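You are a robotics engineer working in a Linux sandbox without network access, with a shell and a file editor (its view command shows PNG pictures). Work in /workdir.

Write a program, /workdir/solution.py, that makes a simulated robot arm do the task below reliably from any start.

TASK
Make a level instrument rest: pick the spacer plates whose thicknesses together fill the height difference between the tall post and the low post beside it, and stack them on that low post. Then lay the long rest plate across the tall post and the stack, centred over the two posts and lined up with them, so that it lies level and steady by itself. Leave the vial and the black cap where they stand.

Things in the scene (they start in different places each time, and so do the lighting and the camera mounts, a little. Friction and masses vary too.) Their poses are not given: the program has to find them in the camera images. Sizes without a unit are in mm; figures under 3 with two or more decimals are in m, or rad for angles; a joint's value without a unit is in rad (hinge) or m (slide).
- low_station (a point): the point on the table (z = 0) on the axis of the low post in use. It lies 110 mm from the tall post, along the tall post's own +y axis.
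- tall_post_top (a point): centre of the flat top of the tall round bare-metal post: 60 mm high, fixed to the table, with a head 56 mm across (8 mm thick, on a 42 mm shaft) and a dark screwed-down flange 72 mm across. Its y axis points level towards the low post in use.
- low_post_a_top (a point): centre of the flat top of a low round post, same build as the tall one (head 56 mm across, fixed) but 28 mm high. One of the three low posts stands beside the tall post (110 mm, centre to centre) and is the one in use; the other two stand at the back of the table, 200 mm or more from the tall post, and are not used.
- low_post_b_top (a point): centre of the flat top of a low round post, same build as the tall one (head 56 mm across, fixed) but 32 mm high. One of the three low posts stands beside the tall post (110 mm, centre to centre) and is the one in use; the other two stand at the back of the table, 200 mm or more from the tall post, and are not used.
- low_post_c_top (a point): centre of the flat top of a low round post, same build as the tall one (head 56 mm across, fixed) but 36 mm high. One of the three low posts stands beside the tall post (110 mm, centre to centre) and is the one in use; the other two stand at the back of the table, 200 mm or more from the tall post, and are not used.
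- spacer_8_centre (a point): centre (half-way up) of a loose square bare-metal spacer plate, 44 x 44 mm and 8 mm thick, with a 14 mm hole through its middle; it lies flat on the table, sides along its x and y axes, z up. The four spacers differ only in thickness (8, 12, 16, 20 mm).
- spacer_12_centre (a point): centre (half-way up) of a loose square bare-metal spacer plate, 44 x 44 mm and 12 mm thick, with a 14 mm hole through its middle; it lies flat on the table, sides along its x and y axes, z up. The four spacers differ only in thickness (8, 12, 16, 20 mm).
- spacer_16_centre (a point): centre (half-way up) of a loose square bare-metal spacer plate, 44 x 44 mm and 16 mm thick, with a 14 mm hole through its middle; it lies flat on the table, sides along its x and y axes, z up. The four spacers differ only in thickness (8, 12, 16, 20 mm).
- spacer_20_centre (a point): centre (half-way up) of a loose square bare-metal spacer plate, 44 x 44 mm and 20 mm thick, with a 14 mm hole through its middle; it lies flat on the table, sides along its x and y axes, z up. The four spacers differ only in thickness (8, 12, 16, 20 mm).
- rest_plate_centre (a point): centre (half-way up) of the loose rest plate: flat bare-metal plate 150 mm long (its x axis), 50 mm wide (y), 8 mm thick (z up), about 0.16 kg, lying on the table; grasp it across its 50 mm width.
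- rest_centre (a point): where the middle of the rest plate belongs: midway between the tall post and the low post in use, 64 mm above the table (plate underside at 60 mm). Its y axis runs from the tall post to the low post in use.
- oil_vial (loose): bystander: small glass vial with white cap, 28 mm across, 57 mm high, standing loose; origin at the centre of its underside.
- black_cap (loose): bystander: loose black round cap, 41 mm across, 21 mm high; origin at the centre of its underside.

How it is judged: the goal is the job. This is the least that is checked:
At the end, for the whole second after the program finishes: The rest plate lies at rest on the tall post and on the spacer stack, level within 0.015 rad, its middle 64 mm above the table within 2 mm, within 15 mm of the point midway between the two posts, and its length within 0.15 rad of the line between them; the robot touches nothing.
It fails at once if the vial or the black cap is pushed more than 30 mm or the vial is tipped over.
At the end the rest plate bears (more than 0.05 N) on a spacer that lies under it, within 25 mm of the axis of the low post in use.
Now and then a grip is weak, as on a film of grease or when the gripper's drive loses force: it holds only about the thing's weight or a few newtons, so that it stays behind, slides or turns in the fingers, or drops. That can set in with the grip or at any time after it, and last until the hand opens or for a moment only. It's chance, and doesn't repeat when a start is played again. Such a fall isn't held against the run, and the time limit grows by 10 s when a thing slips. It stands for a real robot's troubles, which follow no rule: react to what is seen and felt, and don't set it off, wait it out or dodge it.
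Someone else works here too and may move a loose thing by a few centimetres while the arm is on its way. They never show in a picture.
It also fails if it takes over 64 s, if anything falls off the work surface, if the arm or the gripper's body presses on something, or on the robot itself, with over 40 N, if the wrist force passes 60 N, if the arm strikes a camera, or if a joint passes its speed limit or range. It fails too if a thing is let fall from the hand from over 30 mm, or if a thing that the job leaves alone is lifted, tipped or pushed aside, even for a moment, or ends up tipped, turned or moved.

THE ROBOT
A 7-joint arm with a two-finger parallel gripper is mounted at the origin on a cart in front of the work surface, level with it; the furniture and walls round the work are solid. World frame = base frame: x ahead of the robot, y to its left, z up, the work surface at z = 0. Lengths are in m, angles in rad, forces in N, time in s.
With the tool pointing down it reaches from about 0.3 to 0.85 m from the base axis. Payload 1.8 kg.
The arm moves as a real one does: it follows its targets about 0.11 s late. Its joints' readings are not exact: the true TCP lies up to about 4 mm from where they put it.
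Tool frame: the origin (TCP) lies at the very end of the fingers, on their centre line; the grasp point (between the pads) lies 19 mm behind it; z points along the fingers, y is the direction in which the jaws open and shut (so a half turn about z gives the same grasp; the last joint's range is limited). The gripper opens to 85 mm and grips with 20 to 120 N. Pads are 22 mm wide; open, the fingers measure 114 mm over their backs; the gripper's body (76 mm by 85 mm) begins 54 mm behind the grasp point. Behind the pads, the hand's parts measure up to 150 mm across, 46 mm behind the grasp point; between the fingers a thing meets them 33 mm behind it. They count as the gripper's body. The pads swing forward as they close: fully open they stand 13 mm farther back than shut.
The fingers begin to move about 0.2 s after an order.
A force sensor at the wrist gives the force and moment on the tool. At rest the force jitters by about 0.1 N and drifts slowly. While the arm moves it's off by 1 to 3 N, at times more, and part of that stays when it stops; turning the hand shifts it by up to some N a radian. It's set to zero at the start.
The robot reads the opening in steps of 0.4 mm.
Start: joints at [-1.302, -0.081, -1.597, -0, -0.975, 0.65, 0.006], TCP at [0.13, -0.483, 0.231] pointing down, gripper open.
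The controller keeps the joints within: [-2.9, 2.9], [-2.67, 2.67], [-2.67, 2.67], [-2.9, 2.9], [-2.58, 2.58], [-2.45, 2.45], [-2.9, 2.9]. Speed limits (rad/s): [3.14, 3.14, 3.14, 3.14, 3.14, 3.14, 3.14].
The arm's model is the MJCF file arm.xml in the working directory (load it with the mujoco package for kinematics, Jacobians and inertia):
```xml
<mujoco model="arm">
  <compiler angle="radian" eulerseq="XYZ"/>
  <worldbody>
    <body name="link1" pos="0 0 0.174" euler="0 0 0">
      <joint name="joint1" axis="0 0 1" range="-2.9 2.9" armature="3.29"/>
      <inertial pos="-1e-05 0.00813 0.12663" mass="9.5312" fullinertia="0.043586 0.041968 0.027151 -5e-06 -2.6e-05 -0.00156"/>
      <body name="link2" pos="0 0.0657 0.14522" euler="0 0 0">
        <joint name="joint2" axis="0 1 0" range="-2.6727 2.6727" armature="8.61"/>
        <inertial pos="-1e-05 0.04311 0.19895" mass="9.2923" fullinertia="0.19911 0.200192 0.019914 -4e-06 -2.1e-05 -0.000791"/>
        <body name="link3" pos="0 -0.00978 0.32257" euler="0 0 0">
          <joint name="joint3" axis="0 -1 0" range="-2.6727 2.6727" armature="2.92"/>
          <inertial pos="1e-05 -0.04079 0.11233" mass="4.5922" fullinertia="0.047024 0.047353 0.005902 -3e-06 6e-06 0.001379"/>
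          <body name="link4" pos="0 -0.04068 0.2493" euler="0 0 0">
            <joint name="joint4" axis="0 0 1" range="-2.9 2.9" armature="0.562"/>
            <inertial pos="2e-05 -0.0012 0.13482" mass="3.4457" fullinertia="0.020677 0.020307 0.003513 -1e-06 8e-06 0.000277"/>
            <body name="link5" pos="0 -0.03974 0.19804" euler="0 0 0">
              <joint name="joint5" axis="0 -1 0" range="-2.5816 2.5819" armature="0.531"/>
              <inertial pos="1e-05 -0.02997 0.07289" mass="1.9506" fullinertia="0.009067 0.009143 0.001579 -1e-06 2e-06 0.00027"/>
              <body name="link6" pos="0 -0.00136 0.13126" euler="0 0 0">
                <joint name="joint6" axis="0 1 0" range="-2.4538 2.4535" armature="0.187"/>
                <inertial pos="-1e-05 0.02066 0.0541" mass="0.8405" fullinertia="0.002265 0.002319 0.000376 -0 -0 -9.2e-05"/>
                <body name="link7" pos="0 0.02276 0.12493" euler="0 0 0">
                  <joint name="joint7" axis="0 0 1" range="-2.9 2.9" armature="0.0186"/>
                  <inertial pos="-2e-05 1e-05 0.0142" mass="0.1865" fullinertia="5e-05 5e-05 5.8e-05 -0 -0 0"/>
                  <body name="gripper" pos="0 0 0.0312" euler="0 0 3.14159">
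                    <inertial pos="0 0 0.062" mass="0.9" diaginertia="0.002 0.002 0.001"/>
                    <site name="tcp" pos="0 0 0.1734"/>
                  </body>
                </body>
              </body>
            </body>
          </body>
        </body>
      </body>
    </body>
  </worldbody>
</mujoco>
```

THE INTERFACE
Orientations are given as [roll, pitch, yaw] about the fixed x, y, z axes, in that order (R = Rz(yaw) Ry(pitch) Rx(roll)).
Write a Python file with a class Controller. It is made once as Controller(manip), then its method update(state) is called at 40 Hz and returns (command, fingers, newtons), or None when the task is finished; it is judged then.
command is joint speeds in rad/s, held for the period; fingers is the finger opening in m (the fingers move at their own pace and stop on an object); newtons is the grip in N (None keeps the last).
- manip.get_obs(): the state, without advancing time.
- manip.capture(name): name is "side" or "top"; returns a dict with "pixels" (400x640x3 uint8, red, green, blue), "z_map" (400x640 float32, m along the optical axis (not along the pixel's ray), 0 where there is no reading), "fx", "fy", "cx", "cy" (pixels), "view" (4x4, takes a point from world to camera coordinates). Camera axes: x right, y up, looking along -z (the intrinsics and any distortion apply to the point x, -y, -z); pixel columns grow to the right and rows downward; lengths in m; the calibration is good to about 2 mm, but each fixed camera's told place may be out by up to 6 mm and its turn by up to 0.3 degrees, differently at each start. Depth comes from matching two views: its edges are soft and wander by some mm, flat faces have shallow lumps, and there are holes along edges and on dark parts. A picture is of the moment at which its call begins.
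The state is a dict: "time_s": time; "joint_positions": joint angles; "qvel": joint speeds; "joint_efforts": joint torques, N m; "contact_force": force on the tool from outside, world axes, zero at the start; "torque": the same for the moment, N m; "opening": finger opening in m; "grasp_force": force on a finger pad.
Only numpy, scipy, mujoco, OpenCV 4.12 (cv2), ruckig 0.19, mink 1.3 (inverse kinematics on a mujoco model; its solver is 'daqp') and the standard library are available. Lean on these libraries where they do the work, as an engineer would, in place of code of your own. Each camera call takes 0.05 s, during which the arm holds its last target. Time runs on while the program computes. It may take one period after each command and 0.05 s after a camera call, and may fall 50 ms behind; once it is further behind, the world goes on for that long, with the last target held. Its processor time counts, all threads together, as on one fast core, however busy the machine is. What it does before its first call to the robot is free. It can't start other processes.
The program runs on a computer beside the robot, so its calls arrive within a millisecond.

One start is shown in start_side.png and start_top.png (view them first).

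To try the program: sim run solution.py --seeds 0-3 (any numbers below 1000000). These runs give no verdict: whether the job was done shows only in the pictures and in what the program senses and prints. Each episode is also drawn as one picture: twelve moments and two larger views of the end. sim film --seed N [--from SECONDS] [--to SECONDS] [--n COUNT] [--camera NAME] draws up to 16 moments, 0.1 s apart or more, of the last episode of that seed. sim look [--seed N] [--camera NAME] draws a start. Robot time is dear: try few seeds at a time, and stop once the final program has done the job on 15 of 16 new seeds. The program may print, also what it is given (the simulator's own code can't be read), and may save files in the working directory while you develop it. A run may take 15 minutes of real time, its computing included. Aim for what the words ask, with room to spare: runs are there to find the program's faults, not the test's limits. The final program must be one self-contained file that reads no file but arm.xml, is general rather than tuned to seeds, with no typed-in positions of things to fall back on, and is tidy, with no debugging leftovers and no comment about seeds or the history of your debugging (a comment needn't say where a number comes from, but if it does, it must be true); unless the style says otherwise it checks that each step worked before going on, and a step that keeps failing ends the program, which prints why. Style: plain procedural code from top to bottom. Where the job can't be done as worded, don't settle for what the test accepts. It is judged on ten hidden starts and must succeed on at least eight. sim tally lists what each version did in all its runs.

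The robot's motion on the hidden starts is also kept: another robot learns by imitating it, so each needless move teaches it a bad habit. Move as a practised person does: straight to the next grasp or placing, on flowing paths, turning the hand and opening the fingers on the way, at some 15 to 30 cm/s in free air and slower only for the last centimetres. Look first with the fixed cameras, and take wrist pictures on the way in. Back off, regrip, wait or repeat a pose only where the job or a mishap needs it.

View /workdir/start_side.png

View /workdir/start_top.png

```bash
cd /workdir; ls -la; cat arm.xml; sim --help; sim run --help; sim look --help; sim film --help; nproc; python -V
```

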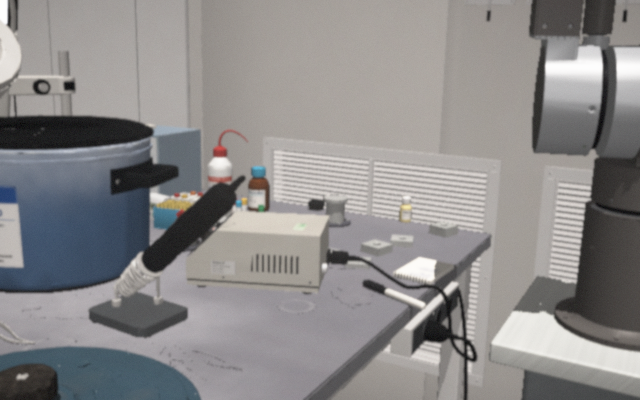

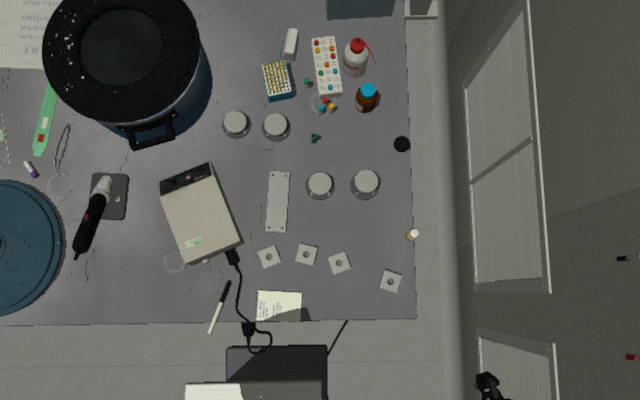

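```text
total 752
drwxr-xr-x  3 agent agent   4096 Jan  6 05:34 .
drwxr-xr-x 23 root  root    4096 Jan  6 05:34 ..
-rw-r--r--  1 agent agent   2429 Jan  1  1970 arm.xml
drwxr-xr-x  2 agent agent   4096 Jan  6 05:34 pics
-rw-r--r--  1 agent agent 364026 Jan  1  1970 start_side.png
-rw-r--r--  1 agent agent 385928 Jan  1  1970 start_top.png
<mujoco model="arm">
  <compiler angle="radian" eulerseq="XYZ"/>
  <worldbody>
    <body name="link1" pos="0 0 0.174" euler="0 0 0">
      <joint name="joint1" axis="0 0 1" range="-2.9 2.9" armature="3.29"/>
      <inertial pos="-1e-05 0.00813 0.12663" mass="9.5312" fullinertia="0.043586 0.041968 0.027151 -5e-06 -2.6e-05 -0.00156"/>
      <body name="link2" pos="0 0.0657 0.14522" euler="0 0 0">
        <joint name="joint2" axis="0 1 0" range="-2.6727 2.6727" armature="8.61"/>
        <inertial pos="-1e-05 0.04311 0.19895" mass="9.2923" fullinertia="0.19911 0.200192 0.019914 -4e-06 -2.1e-05 -0.000791"/>
        <body name="link3" pos="0 -0.00978 0.32257" euler="0 0 0">
          <joint name="joint3" axis="0 -1 0" range="-2.6727 2.6727" armature="2.92"/>
          <inertial pos="1e-05 -0.04079 0.11233" mass="4.5922" fullinertia="0.047024 0.047353 0.005902 -3e-06 6e-06 0.001379"/>
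          <body name="link4" pos="0 -0.04068 0.2493" euler="0 0 0">
            <joint name="joint4" axis="0 0 1" range="-2.9 2.9" armature="0.562"/>
            <inertial pos="2e-05 -0.0012 0.13482" mass="3.4457" fullinertia="0.020677 0.020307 0.003513 -1e-06 8e-06 0.000277"/>
            <body name="link5" pos="0 -0.03974 0.19804" euler="0 0 0">
              <joint name="joint5" axis="0 -1 0" range="-2.5816 2.5819" armature="0.531"/>
              <inertial pos="1e-05 -0.02997 0.07289" mass="1.9506" fullinertia="0.009067 0.009143 0.001579 -1e-06 2e-06 0.00027"/>
              <body name="link6" pos="0 -0.00136 0.13126" euler="0 0 0">
                <joint name="joint6" axis="0 1 0" range="-2.4538 2.4535" armature="0.187"/>
                <inertial pos="-1e-05 0.02066 0.0541" mass="0.8405" fullinertia="0.002265 0.002319 0.000376 -0 -0 -9.2e-05"/>
                <body name="link7" pos="0 0.02276 0.12493" euler="0 0 0">
                  <joint name="joint7" axis="0 0 1" range="-2.9 2.9" armature="0.0186"/>
                  <inertial pos="-2e-05 1e-05 0.0142" mass="0.1865" fullinertia="5e-05 5e-05 5.8e-05 -0 -0 0"/>
                  <body name="gripper" pos="0 0 0.0312" euler="0 0 3.14159">
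                    <inertial pos="0 0 0.062" mass="0.9" diaginertia="0.002 0.002 0.001"/>
                    <site name="tcp" pos="0 0 0.1734"/>
                  </body>
                </body>
              </body>
            </body>
          </body>
        </body>
      </body>
    </body>
  </worldbody>
</mujoco>usage: sim [-h] {run,look,film,tally} ...

positional arguments:
  {run,look,film,tally}

options:
  -h, --help            show this help message and exit
usage: sim run [-h] [--seeds SEEDS] [--film] program

positional arguments:
  program

options:
  -h, --help     show this help message and exit
  --seeds SEEDS
  --film
usage: sim look [-h] [--seed SEED] [--camera CAMERA]

options:
  -h, --help       show this help message and exit
  --seed SEED
  --camera CAMERA
usage: sim film [-h] [--seed SEED] [--from START] [--to STOP] [--n N]
                [--camera CAMERA]

options:
  -h, --help       show this help message and exit
  --seed SEED
  --from START
  --to STOP
  --n N
  --camera CAMERA
4
Python 3.13.15
```

```bash
cd /workdir; mkdir -p data; cat > grab.py <<'E'
import numpy as np, pickle, time, os
class Controller:
    def __init__(s, manip):
        s.m=manip
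        d={'obs':manip.get_obs()}
        d['top']=[manip.capture('top') for _ in range(6)]
        d['side']=[manip.capture('side') for _ in range(3)]
        n=len(os.listdir('data'))
        pickle.dump(d,open(f'data/g{n}.pkl','wb'))
        print(n,d['obs'],manip.get_obs()['time_s'])
        for k in('top','side'):
            print({a:b for a,b in d[k][0].items() if a not in('pixels','z_map')})
    def update(s,st): return None
E
sim run grab.py --seeds 0-3; ls pics data
```

```text
seed 0: ran (1.75 s)
  peaks (forces smoothed over 0.04 s; joint_speed as a share of its limit): {'wrist_N': 0.93, 'joint_speed': 0.01}
  printed:
    2 {'time_s': 0.0, 'joint_positions': array([-1.30183421e+00, -7.57558260e-02, -1.60898794e+00,  1.28678264e-03,
           -9.77237639e-01,  6.50402531e-01,  6.20254108e-03]), 'qvel': array([-0.00467429,  0.01851231, -0.03471568,  0.00441661, -0.0101913 ,
            0.01245106,  0.00039953]), 'joint_efforts': array([-3.16287849e-02, -3.40105130e+01,  3.69854857e+01, -1.72089068e+00,
            2.18936019e+00,  2.65368036e-02,  3.03393281e-02]), 'contact_force': array([0., 0., 0.]), 'torque': array([-0.0024041 , -0.00155506, -0.00361615]), 'grasp_force': 0.0, 'opening': 0.08546999999999999} 0.45
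    {'fx': 564.1107400025602, 'fy': 564.1107400025602, 'cx': 327.1574653874202, 'cy': 203.9102604692722, 'view': array([[ 0.00262167, -0.99999429,  0.00213158, -0.14975209],
           [ 0.98821612,  0.00291701,  0.15303723, -0.59163816],
           [-0.15304257,  0.00170524,  0.98821813, -1.29205092],
           [ 0.        ,  0.        ,  0.        ,  1.        ]])}
    {'fx': 650.1966647818163, 'fy': 650.1966647818163, 'cx': 330.4361931977314, 'cy': 193.9278360630246, 'view': array([[-0.88571472, -0.46398271, -0.01514843,  0.42366334],
           [ 0.09592057, -0.21483869,  0.97192776, -0.15641241],
           [-0.45421215,  0.85939768,  0.23479128, -0.94203598],
           [ 0.        ,  0.        ,  0.        ,  1.        ]])}
seed 1: ran (1.75 s)
  peaks (forces smoothed over 0.04 s; joint_speed as a share of its limit): {'wrist_N': 0.93, 'joint_speed': 0.01}
  printed:
    1 {'time_s': 0.0, 'joint_positions': array([-1.30183271e+00, -7.57544551e-02, -1.60899003e+00,  1.28529369e-03,
           -9.77237216e-01,  6.50406487e-01,  6.19958443e-03]), 'qvel': array([-0.00419028,  0.01974152, -0.02840081,  0.00727999, -0.00977582,
            0.00993867,  0.0013478 ]), 'joint_efforts': array([-2.72083813e-02, -3.39776210e+01,  3.70012981e+01, -1.68173644e+00,
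            2.21865997e+00,  3.91696363e-02,  2.98243278e-02]), 'contact_force': array([0., 0., 0.]), 'torque': array([ 0.00356845, -0.00816446,  0.00241554]), 'grasp_force': 0.0, 'opening': 0.08546999999999999} 0.45
    {'fx': 564.1107400025602, 'fy': 564.1107400025602, 'cx': 327.1574653874202, 'cy': 203.9102604692722, 'view': array([[-0.01916335, -0.99980765,  0.00417504, -0.15475603],
           [ 0.99149868, -0.01846624,  0.12879974, -0.56227638],
           [-0.12869786,  0.00660778,  0.99166184, -1.30098694],
           [ 0.        ,  0.        ,  0.        ,  1.        ]])}
    {'fx': 650.1966647818163, 'fy': 650.1966647818163, 'cx': 330.4361931977314, 'cy': 193.9278360630246, 'view': array([[-0.89384914, -0.44830146, -0.00771474,  0.42341703],
           [ 0.1084476 , -0.23286042,  0.96644459, -0.15950074],
           [-0.43505498,  0.86301902,  0.2567593 , -0.9557925 ],
           [ 0.        ,  0.        ,  0.        ,  1.        ]])}
seed 2: ran (1.75 s)
  peaks (forces smoothed over 0.04 s; joint_speed as a share of its limit): {'wrist_N': 0.93, 'joint_speed': 0.01}
  printed:
    3 {'time_s': 0.0, 'joint_positions': array([-1.30183070e+00, -7.57544039e-02, -1.60898906e+00,  1.28664315e-03,
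           -9.77238844e-01,  6.50407687e-01,  6.20058132e-03]), 'qvel': array([ 0.0006989 ,  0.02106213, -0.02999092,  0.00200359, -0.01018441,
            0.00824981,  0.00032466]), 'joint_efforts': array([-3.22221692e-02, -3.40078121e+01,  3.69521384e+01, -1.72124946e+00,
            2.19837131e+00,  2.87691369e-02, -5.23857128e-03]), 'contact_force': array([0., 0., 0.]), 'torque': array([ 0.0008987 ,  0.00468859, -0.00255358]), 'grasp_force': 0.0, 'opening': 0.08546999999999999} 0.45
    {'fx': 564.1107400025602, 'fy': 564.1107400025602, 'cx': 327.1574653874202, 'cy': 203.9102604692722, 'view': array([[-0.02915305, -0.99954905, -0.00719747, -0.1430591 ],
           [ 0.98841328, -0.02989982,  0.14881257, -0.58110519],
           [-0.14896066, -0.00277574,  0.98883923, -1.32137673],
           [ 0.        ,  0.        ,  0.        ,  1.        ]])}
    {'fx': 650.1966647818163, 'fy': 650.1966647818163, 'cx': 330.4361931977314, 'cy': 193.9278360630246, 'view': array([[-0.88247866, -0.46966887, -0.02534869,  0.45362058],
           [ 0.09290205, -0.22688147,  0.96948131, -0.16373566],
           [-0.46108634,  0.85319162,  0.24385126, -0.93365735],
           [ 0.        ,  0.        ,  0.        ,  1.        ]])}
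seed 3: ran (1.75 s)
  peaks (forces smoothed over 0.04 s; joint_speed as a share of its limit): {'wrist_N': 0.93, 'joint_speed': 0.01}
  printed:
    0 {'time_s': 0.0, 'joint_positions': array([-1.30183215e+00, -7.57546731e-02, -1.60899056e+00,  1.28647315e-03,
           -9.77235203e-01,  6.50405699e-01,  6.20105300e-03]), 'qvel': array([-0.00102882,  0.02171538, -0.03262767,  0.00277424, -0.01178799,
            0.00541236, -0.00010698]), 'joint_efforts': array([ 1.17178528e-03, -3.39937661e+01,  3.69693110e+01, -1.75128817e+00,
            2.19751617e+00,  4.78604796e-02,  3.66890291e-02]), 'contact_force': array([0., 0., 0.]), 'torque': array([-0.00237496, -0.00330163, -0.00504876]), 'grasp_force': 0.0, 'opening': 0.08546999999999999} 0.45
    {'fx': 564.1107400025602, 'fy': 564.1107400025602, 'cx': 327.1574653874202, 'cy': 203.9102604692722, 'view': array([[-0.01240332, -0.9999134 , -0.00439962, -0.1535268 ],
           [ 0.99063573, -0.0128863 ,  0.13592204, -0.57562163],
           [-0.13596697, -0.00267254,  0.99070977, -1.32170689],
           [ 0.        ,  0.        ,  0.        ,  1.        ]])}
    {'fx': 650.1966647818163, 'fy': 650.1966647818163, 'cx': 330.4361931977314, 'cy': 193.9278360630246, 'view': array([[-0.87205964, -0.48857715,  0.02836106,  0.42958775],
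           [ 0.14596701, -0.20434793,  0.96795432, -0.17818733],
           [-0.46712484,  0.84825367,  0.24951973, -0.939059  ],
           [ 0.        ,  0.        ,  0.        ,  1.        ]])}
4 run
data:
g0.pkl
g1.pkl
g2.pkl
g3.pkl

pics:
```

```bash
cd /workdir; cat > viz.py <<'E'
import pickle,numpy as np,cv2,sys
def cloud(c,z=None):
    z=c['z_map'] if z is None else z
    v,u=np.mgrid[:400,:640]
    P=np.stack([(u-c['cx'])/c['fx']*z,-(v-c['cy'])/c['fy']*z,-z],-1)
    T=np.linalg.inv(c['view'])
    return P@T[:3,:3].T+T[:3,3]
if __name__=='__main__':
  rows=[]
  for n in sys.argv[1:]:
    d=pickle.load(open(f'data/g{n}.pkl','rb'))
    c=d['top'][0]
    Z=np.array([c['z_map'] for c in d['top']]); 
    zm=Z.sum(0)/np.maximum((Z>0).sum(0),1)
    im=np.mean([c['pixels'] for c in d['top']],0).astype(np.uint8)[...,::-1]
    def hv(z):
        h=cloud(c,z)[...,2]; o=cv2.applyColorMap(np.clip((h+.01)/.08*255,0,255).astype(np.uint8),cv2.COLORMAP_TURBO); o[z==0]=0; return o
    rows.append(np.hstack([cv2.resize(x[90:330,200:440],None,fx=2.7,fy=2.7,interpolation=cv2.INTER_NEAREST) for x in (im,hv(Z[0]),hv(zm))]))
    print(np.linalg.inv(c['view'])[:3,3], np.linalg.inv(d['side'][0]['view'])[:3,3])
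    h=np.array([cloud(c)[...,2] for c in d['top']])[:,215:235,310:380]
    print(h.mean(),h.std(0).mean(),h.mean(0).std(), np.array([c['pixels'] for c in d['top']]).astype(float).std(0).mean())
  cv2.imwrite('v.png',np.vstack(rows))
E
python viz.py 0 1; cp v.png v1.png; python viz.py 2 3
```

View /workdir/v1.png

View /workdir/v.png

```text
[ 0.38861864 -0.16446344  1.38699213] [-0.03802218  0.97003479  0.39460738]
5.8893404302343686e-05 0.013490919960950636 0.03329595673334448 1.5307568418817346
[ 0.3870964  -0.15651275  1.36320626] [-0.02005386  0.97754417  0.4028238 ]
0.007207497726192569 0.015641544897809202 0.03599451901133839 1.5439648285163612
[ 0.38732017 -0.14582216  1.36769001] [-0.03763617  0.97255257  0.37962123]
0.009355619860143398 0.014541897017638042 0.034502094451070726 1.4976852350608454
[ 0.37336833 -0.16403732  1.39207523] [-0.01497479  0.97249152  0.39791087]
0.0076421545586384575 0.013892591397606981 0.03520407906918268 1.5223644929873286
```

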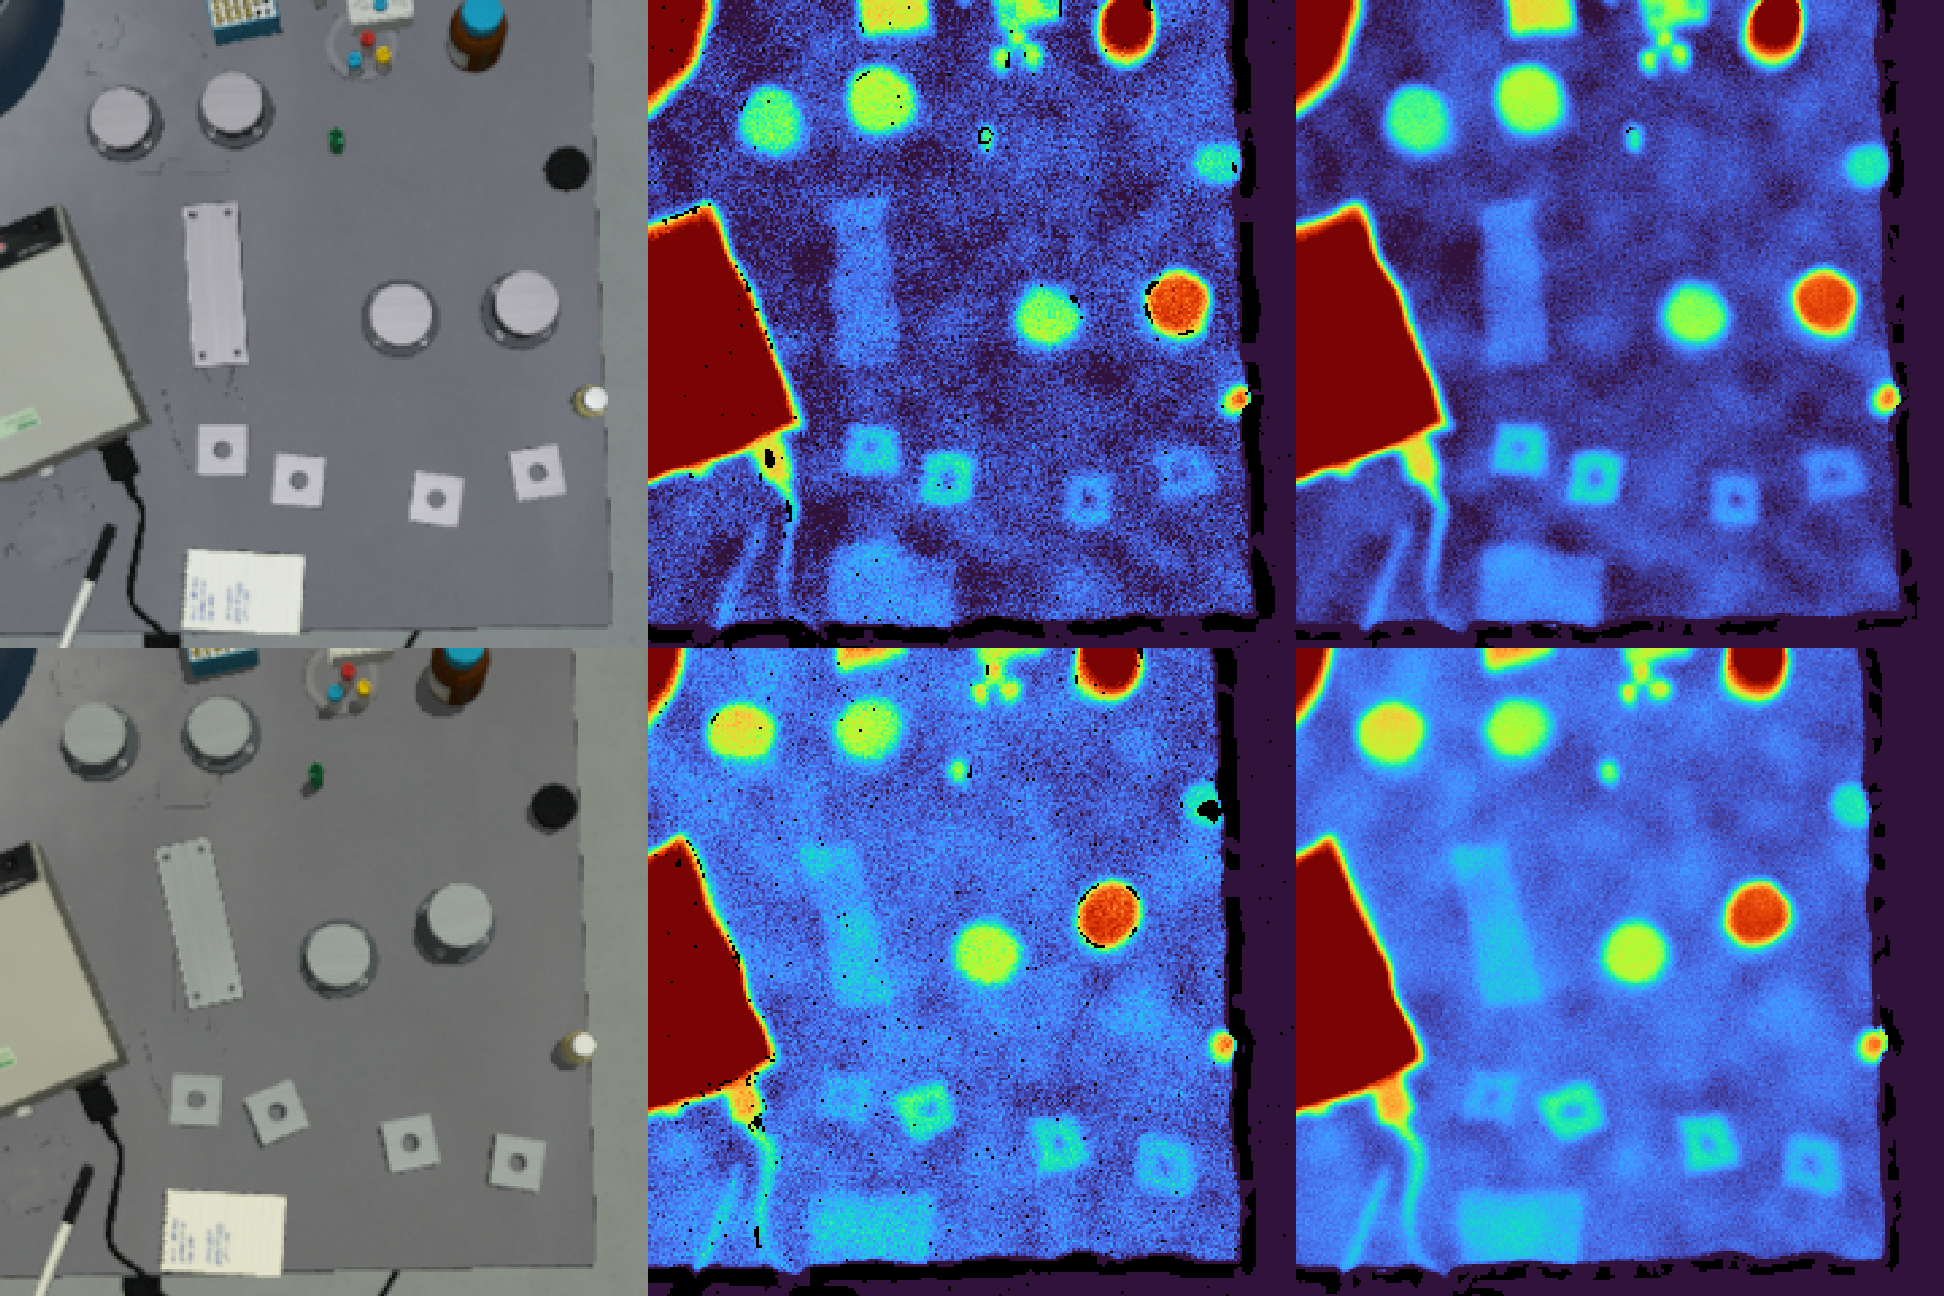

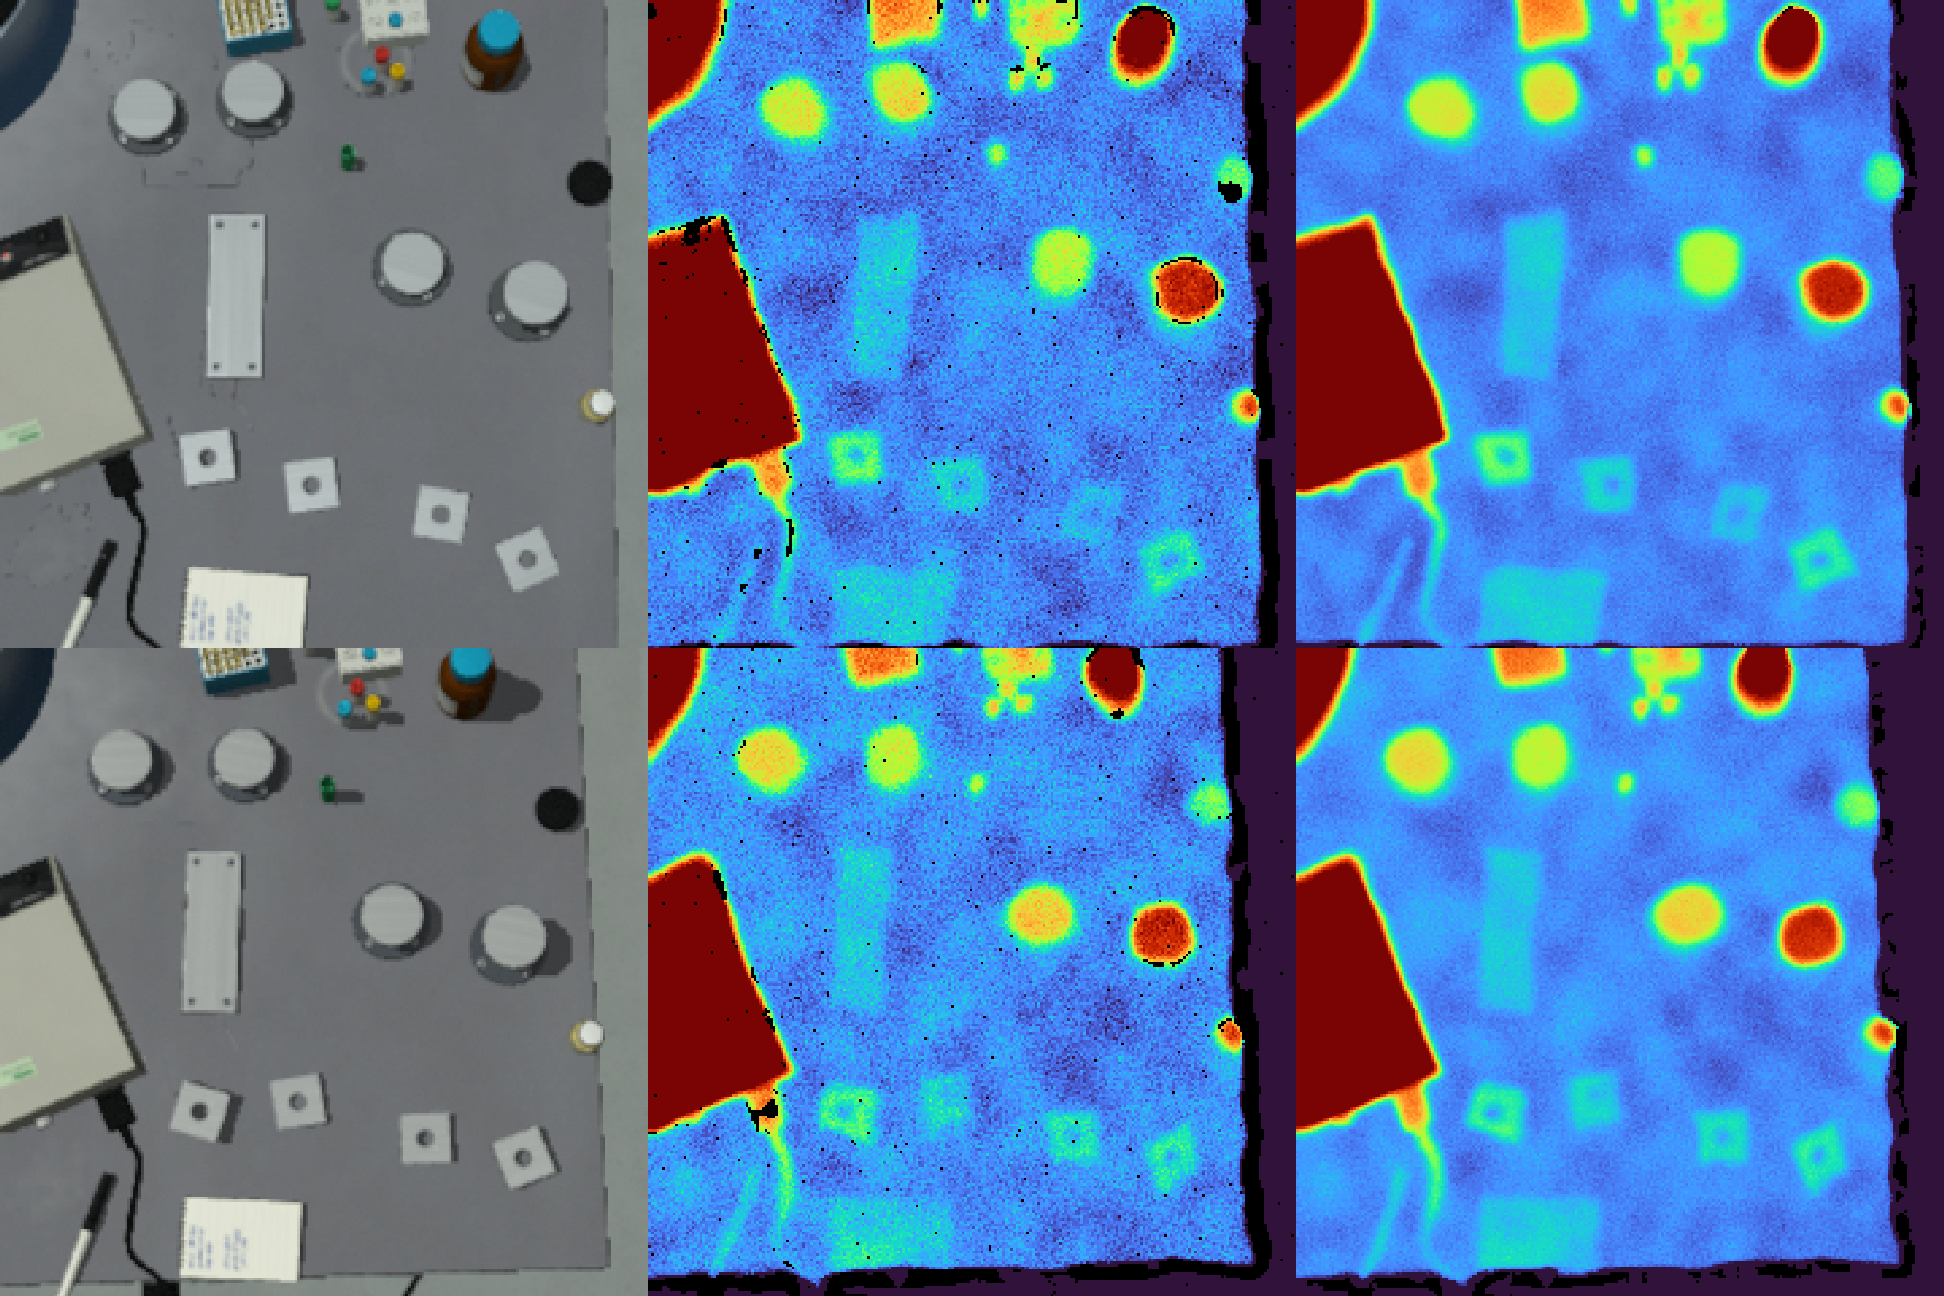

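```bash
cd /workdir; cat > v2.py <<'E'
from viz import *
rows=[]
for n in range(4):
    d=pickle.load(open(f'data/g{n}.pkl','rb'))
    c=d['side'][0]
    Z=np.array([c['z_map'] for c in d['side']]); zm=Z.sum(0)/np.maximum((Z>0).sum(0),1)
    im=np.mean([c['pixels'] for c in d['side']],0).astype(np.uint8)[...,::-1]
    h=cloud(c,zm)[...,2]; o=cv2.applyColorMap(np.clip((h+.01)/.08*255,0,255).astype(np.uint8),cv2.COLORMAP_TURBO); o[zm==0]=0
    rows.append(np.hstack([cv2.resize(x[180:280,280:510],None,fx=4,fy=4,interpolation=cv2.INTER_CUBIC) for x in (im,o)]))
cv2.imwrite('v.png',np.vstack(rows))
d=pickle.load(open(f'data/g2.pkl','rb'))
H=np.array([cloud(c)[...,2] for c in d['top']]); Z=np.array([c['z_map'] for c in d['top']])
H[Z==0]=0.008
S=np.array([cv2.GaussianBlur(h,(0,0),2.5) for h in H])
r=S[:,215:250,305:400]
print(np.round(np.corrcoef(r.reshape(6,-1)),2), r.std(0).mean(), r.mean(0).std(), r.mean((1,2)), (H-S)[:,215:250,305:400].std())
t=[cv2.applyColorMap(np.clip((s[90:330,200:440]-0.002)/.014*255,0,255).astype(np.uint8),cv2.COLORMAP_TURBO) for s in S]
cv2.imwrite('v1.png',cv2.resize(np.vstack([np.hstack(t[:3]),np.hstack(t[3:])]),None,fx=2,fy=2))
E
python v2.py
```

View /workdir/v.png

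View /workdir/v1.png

```text
[[1.   0.47 0.58 0.44 0.62 0.36]
 [0.47 1.   0.46 0.7  0.68 0.19]
 [0.58 0.46 1.   0.45 0.62 0.38]
 [0.44 0.7  0.45 1.   0.61 0.24]
 [0.62 0.68 0.62 0.61 1.   0.32]
 [0.36 0.19 0.38 0.24 0.32 1.  ]] 0.0008744922057609116 0.0009706867398389209 [0.00390983 0.00362043 0.0034458  0.00317581 0.00384936 0.0038927 ] 0.0027959546095851122
```

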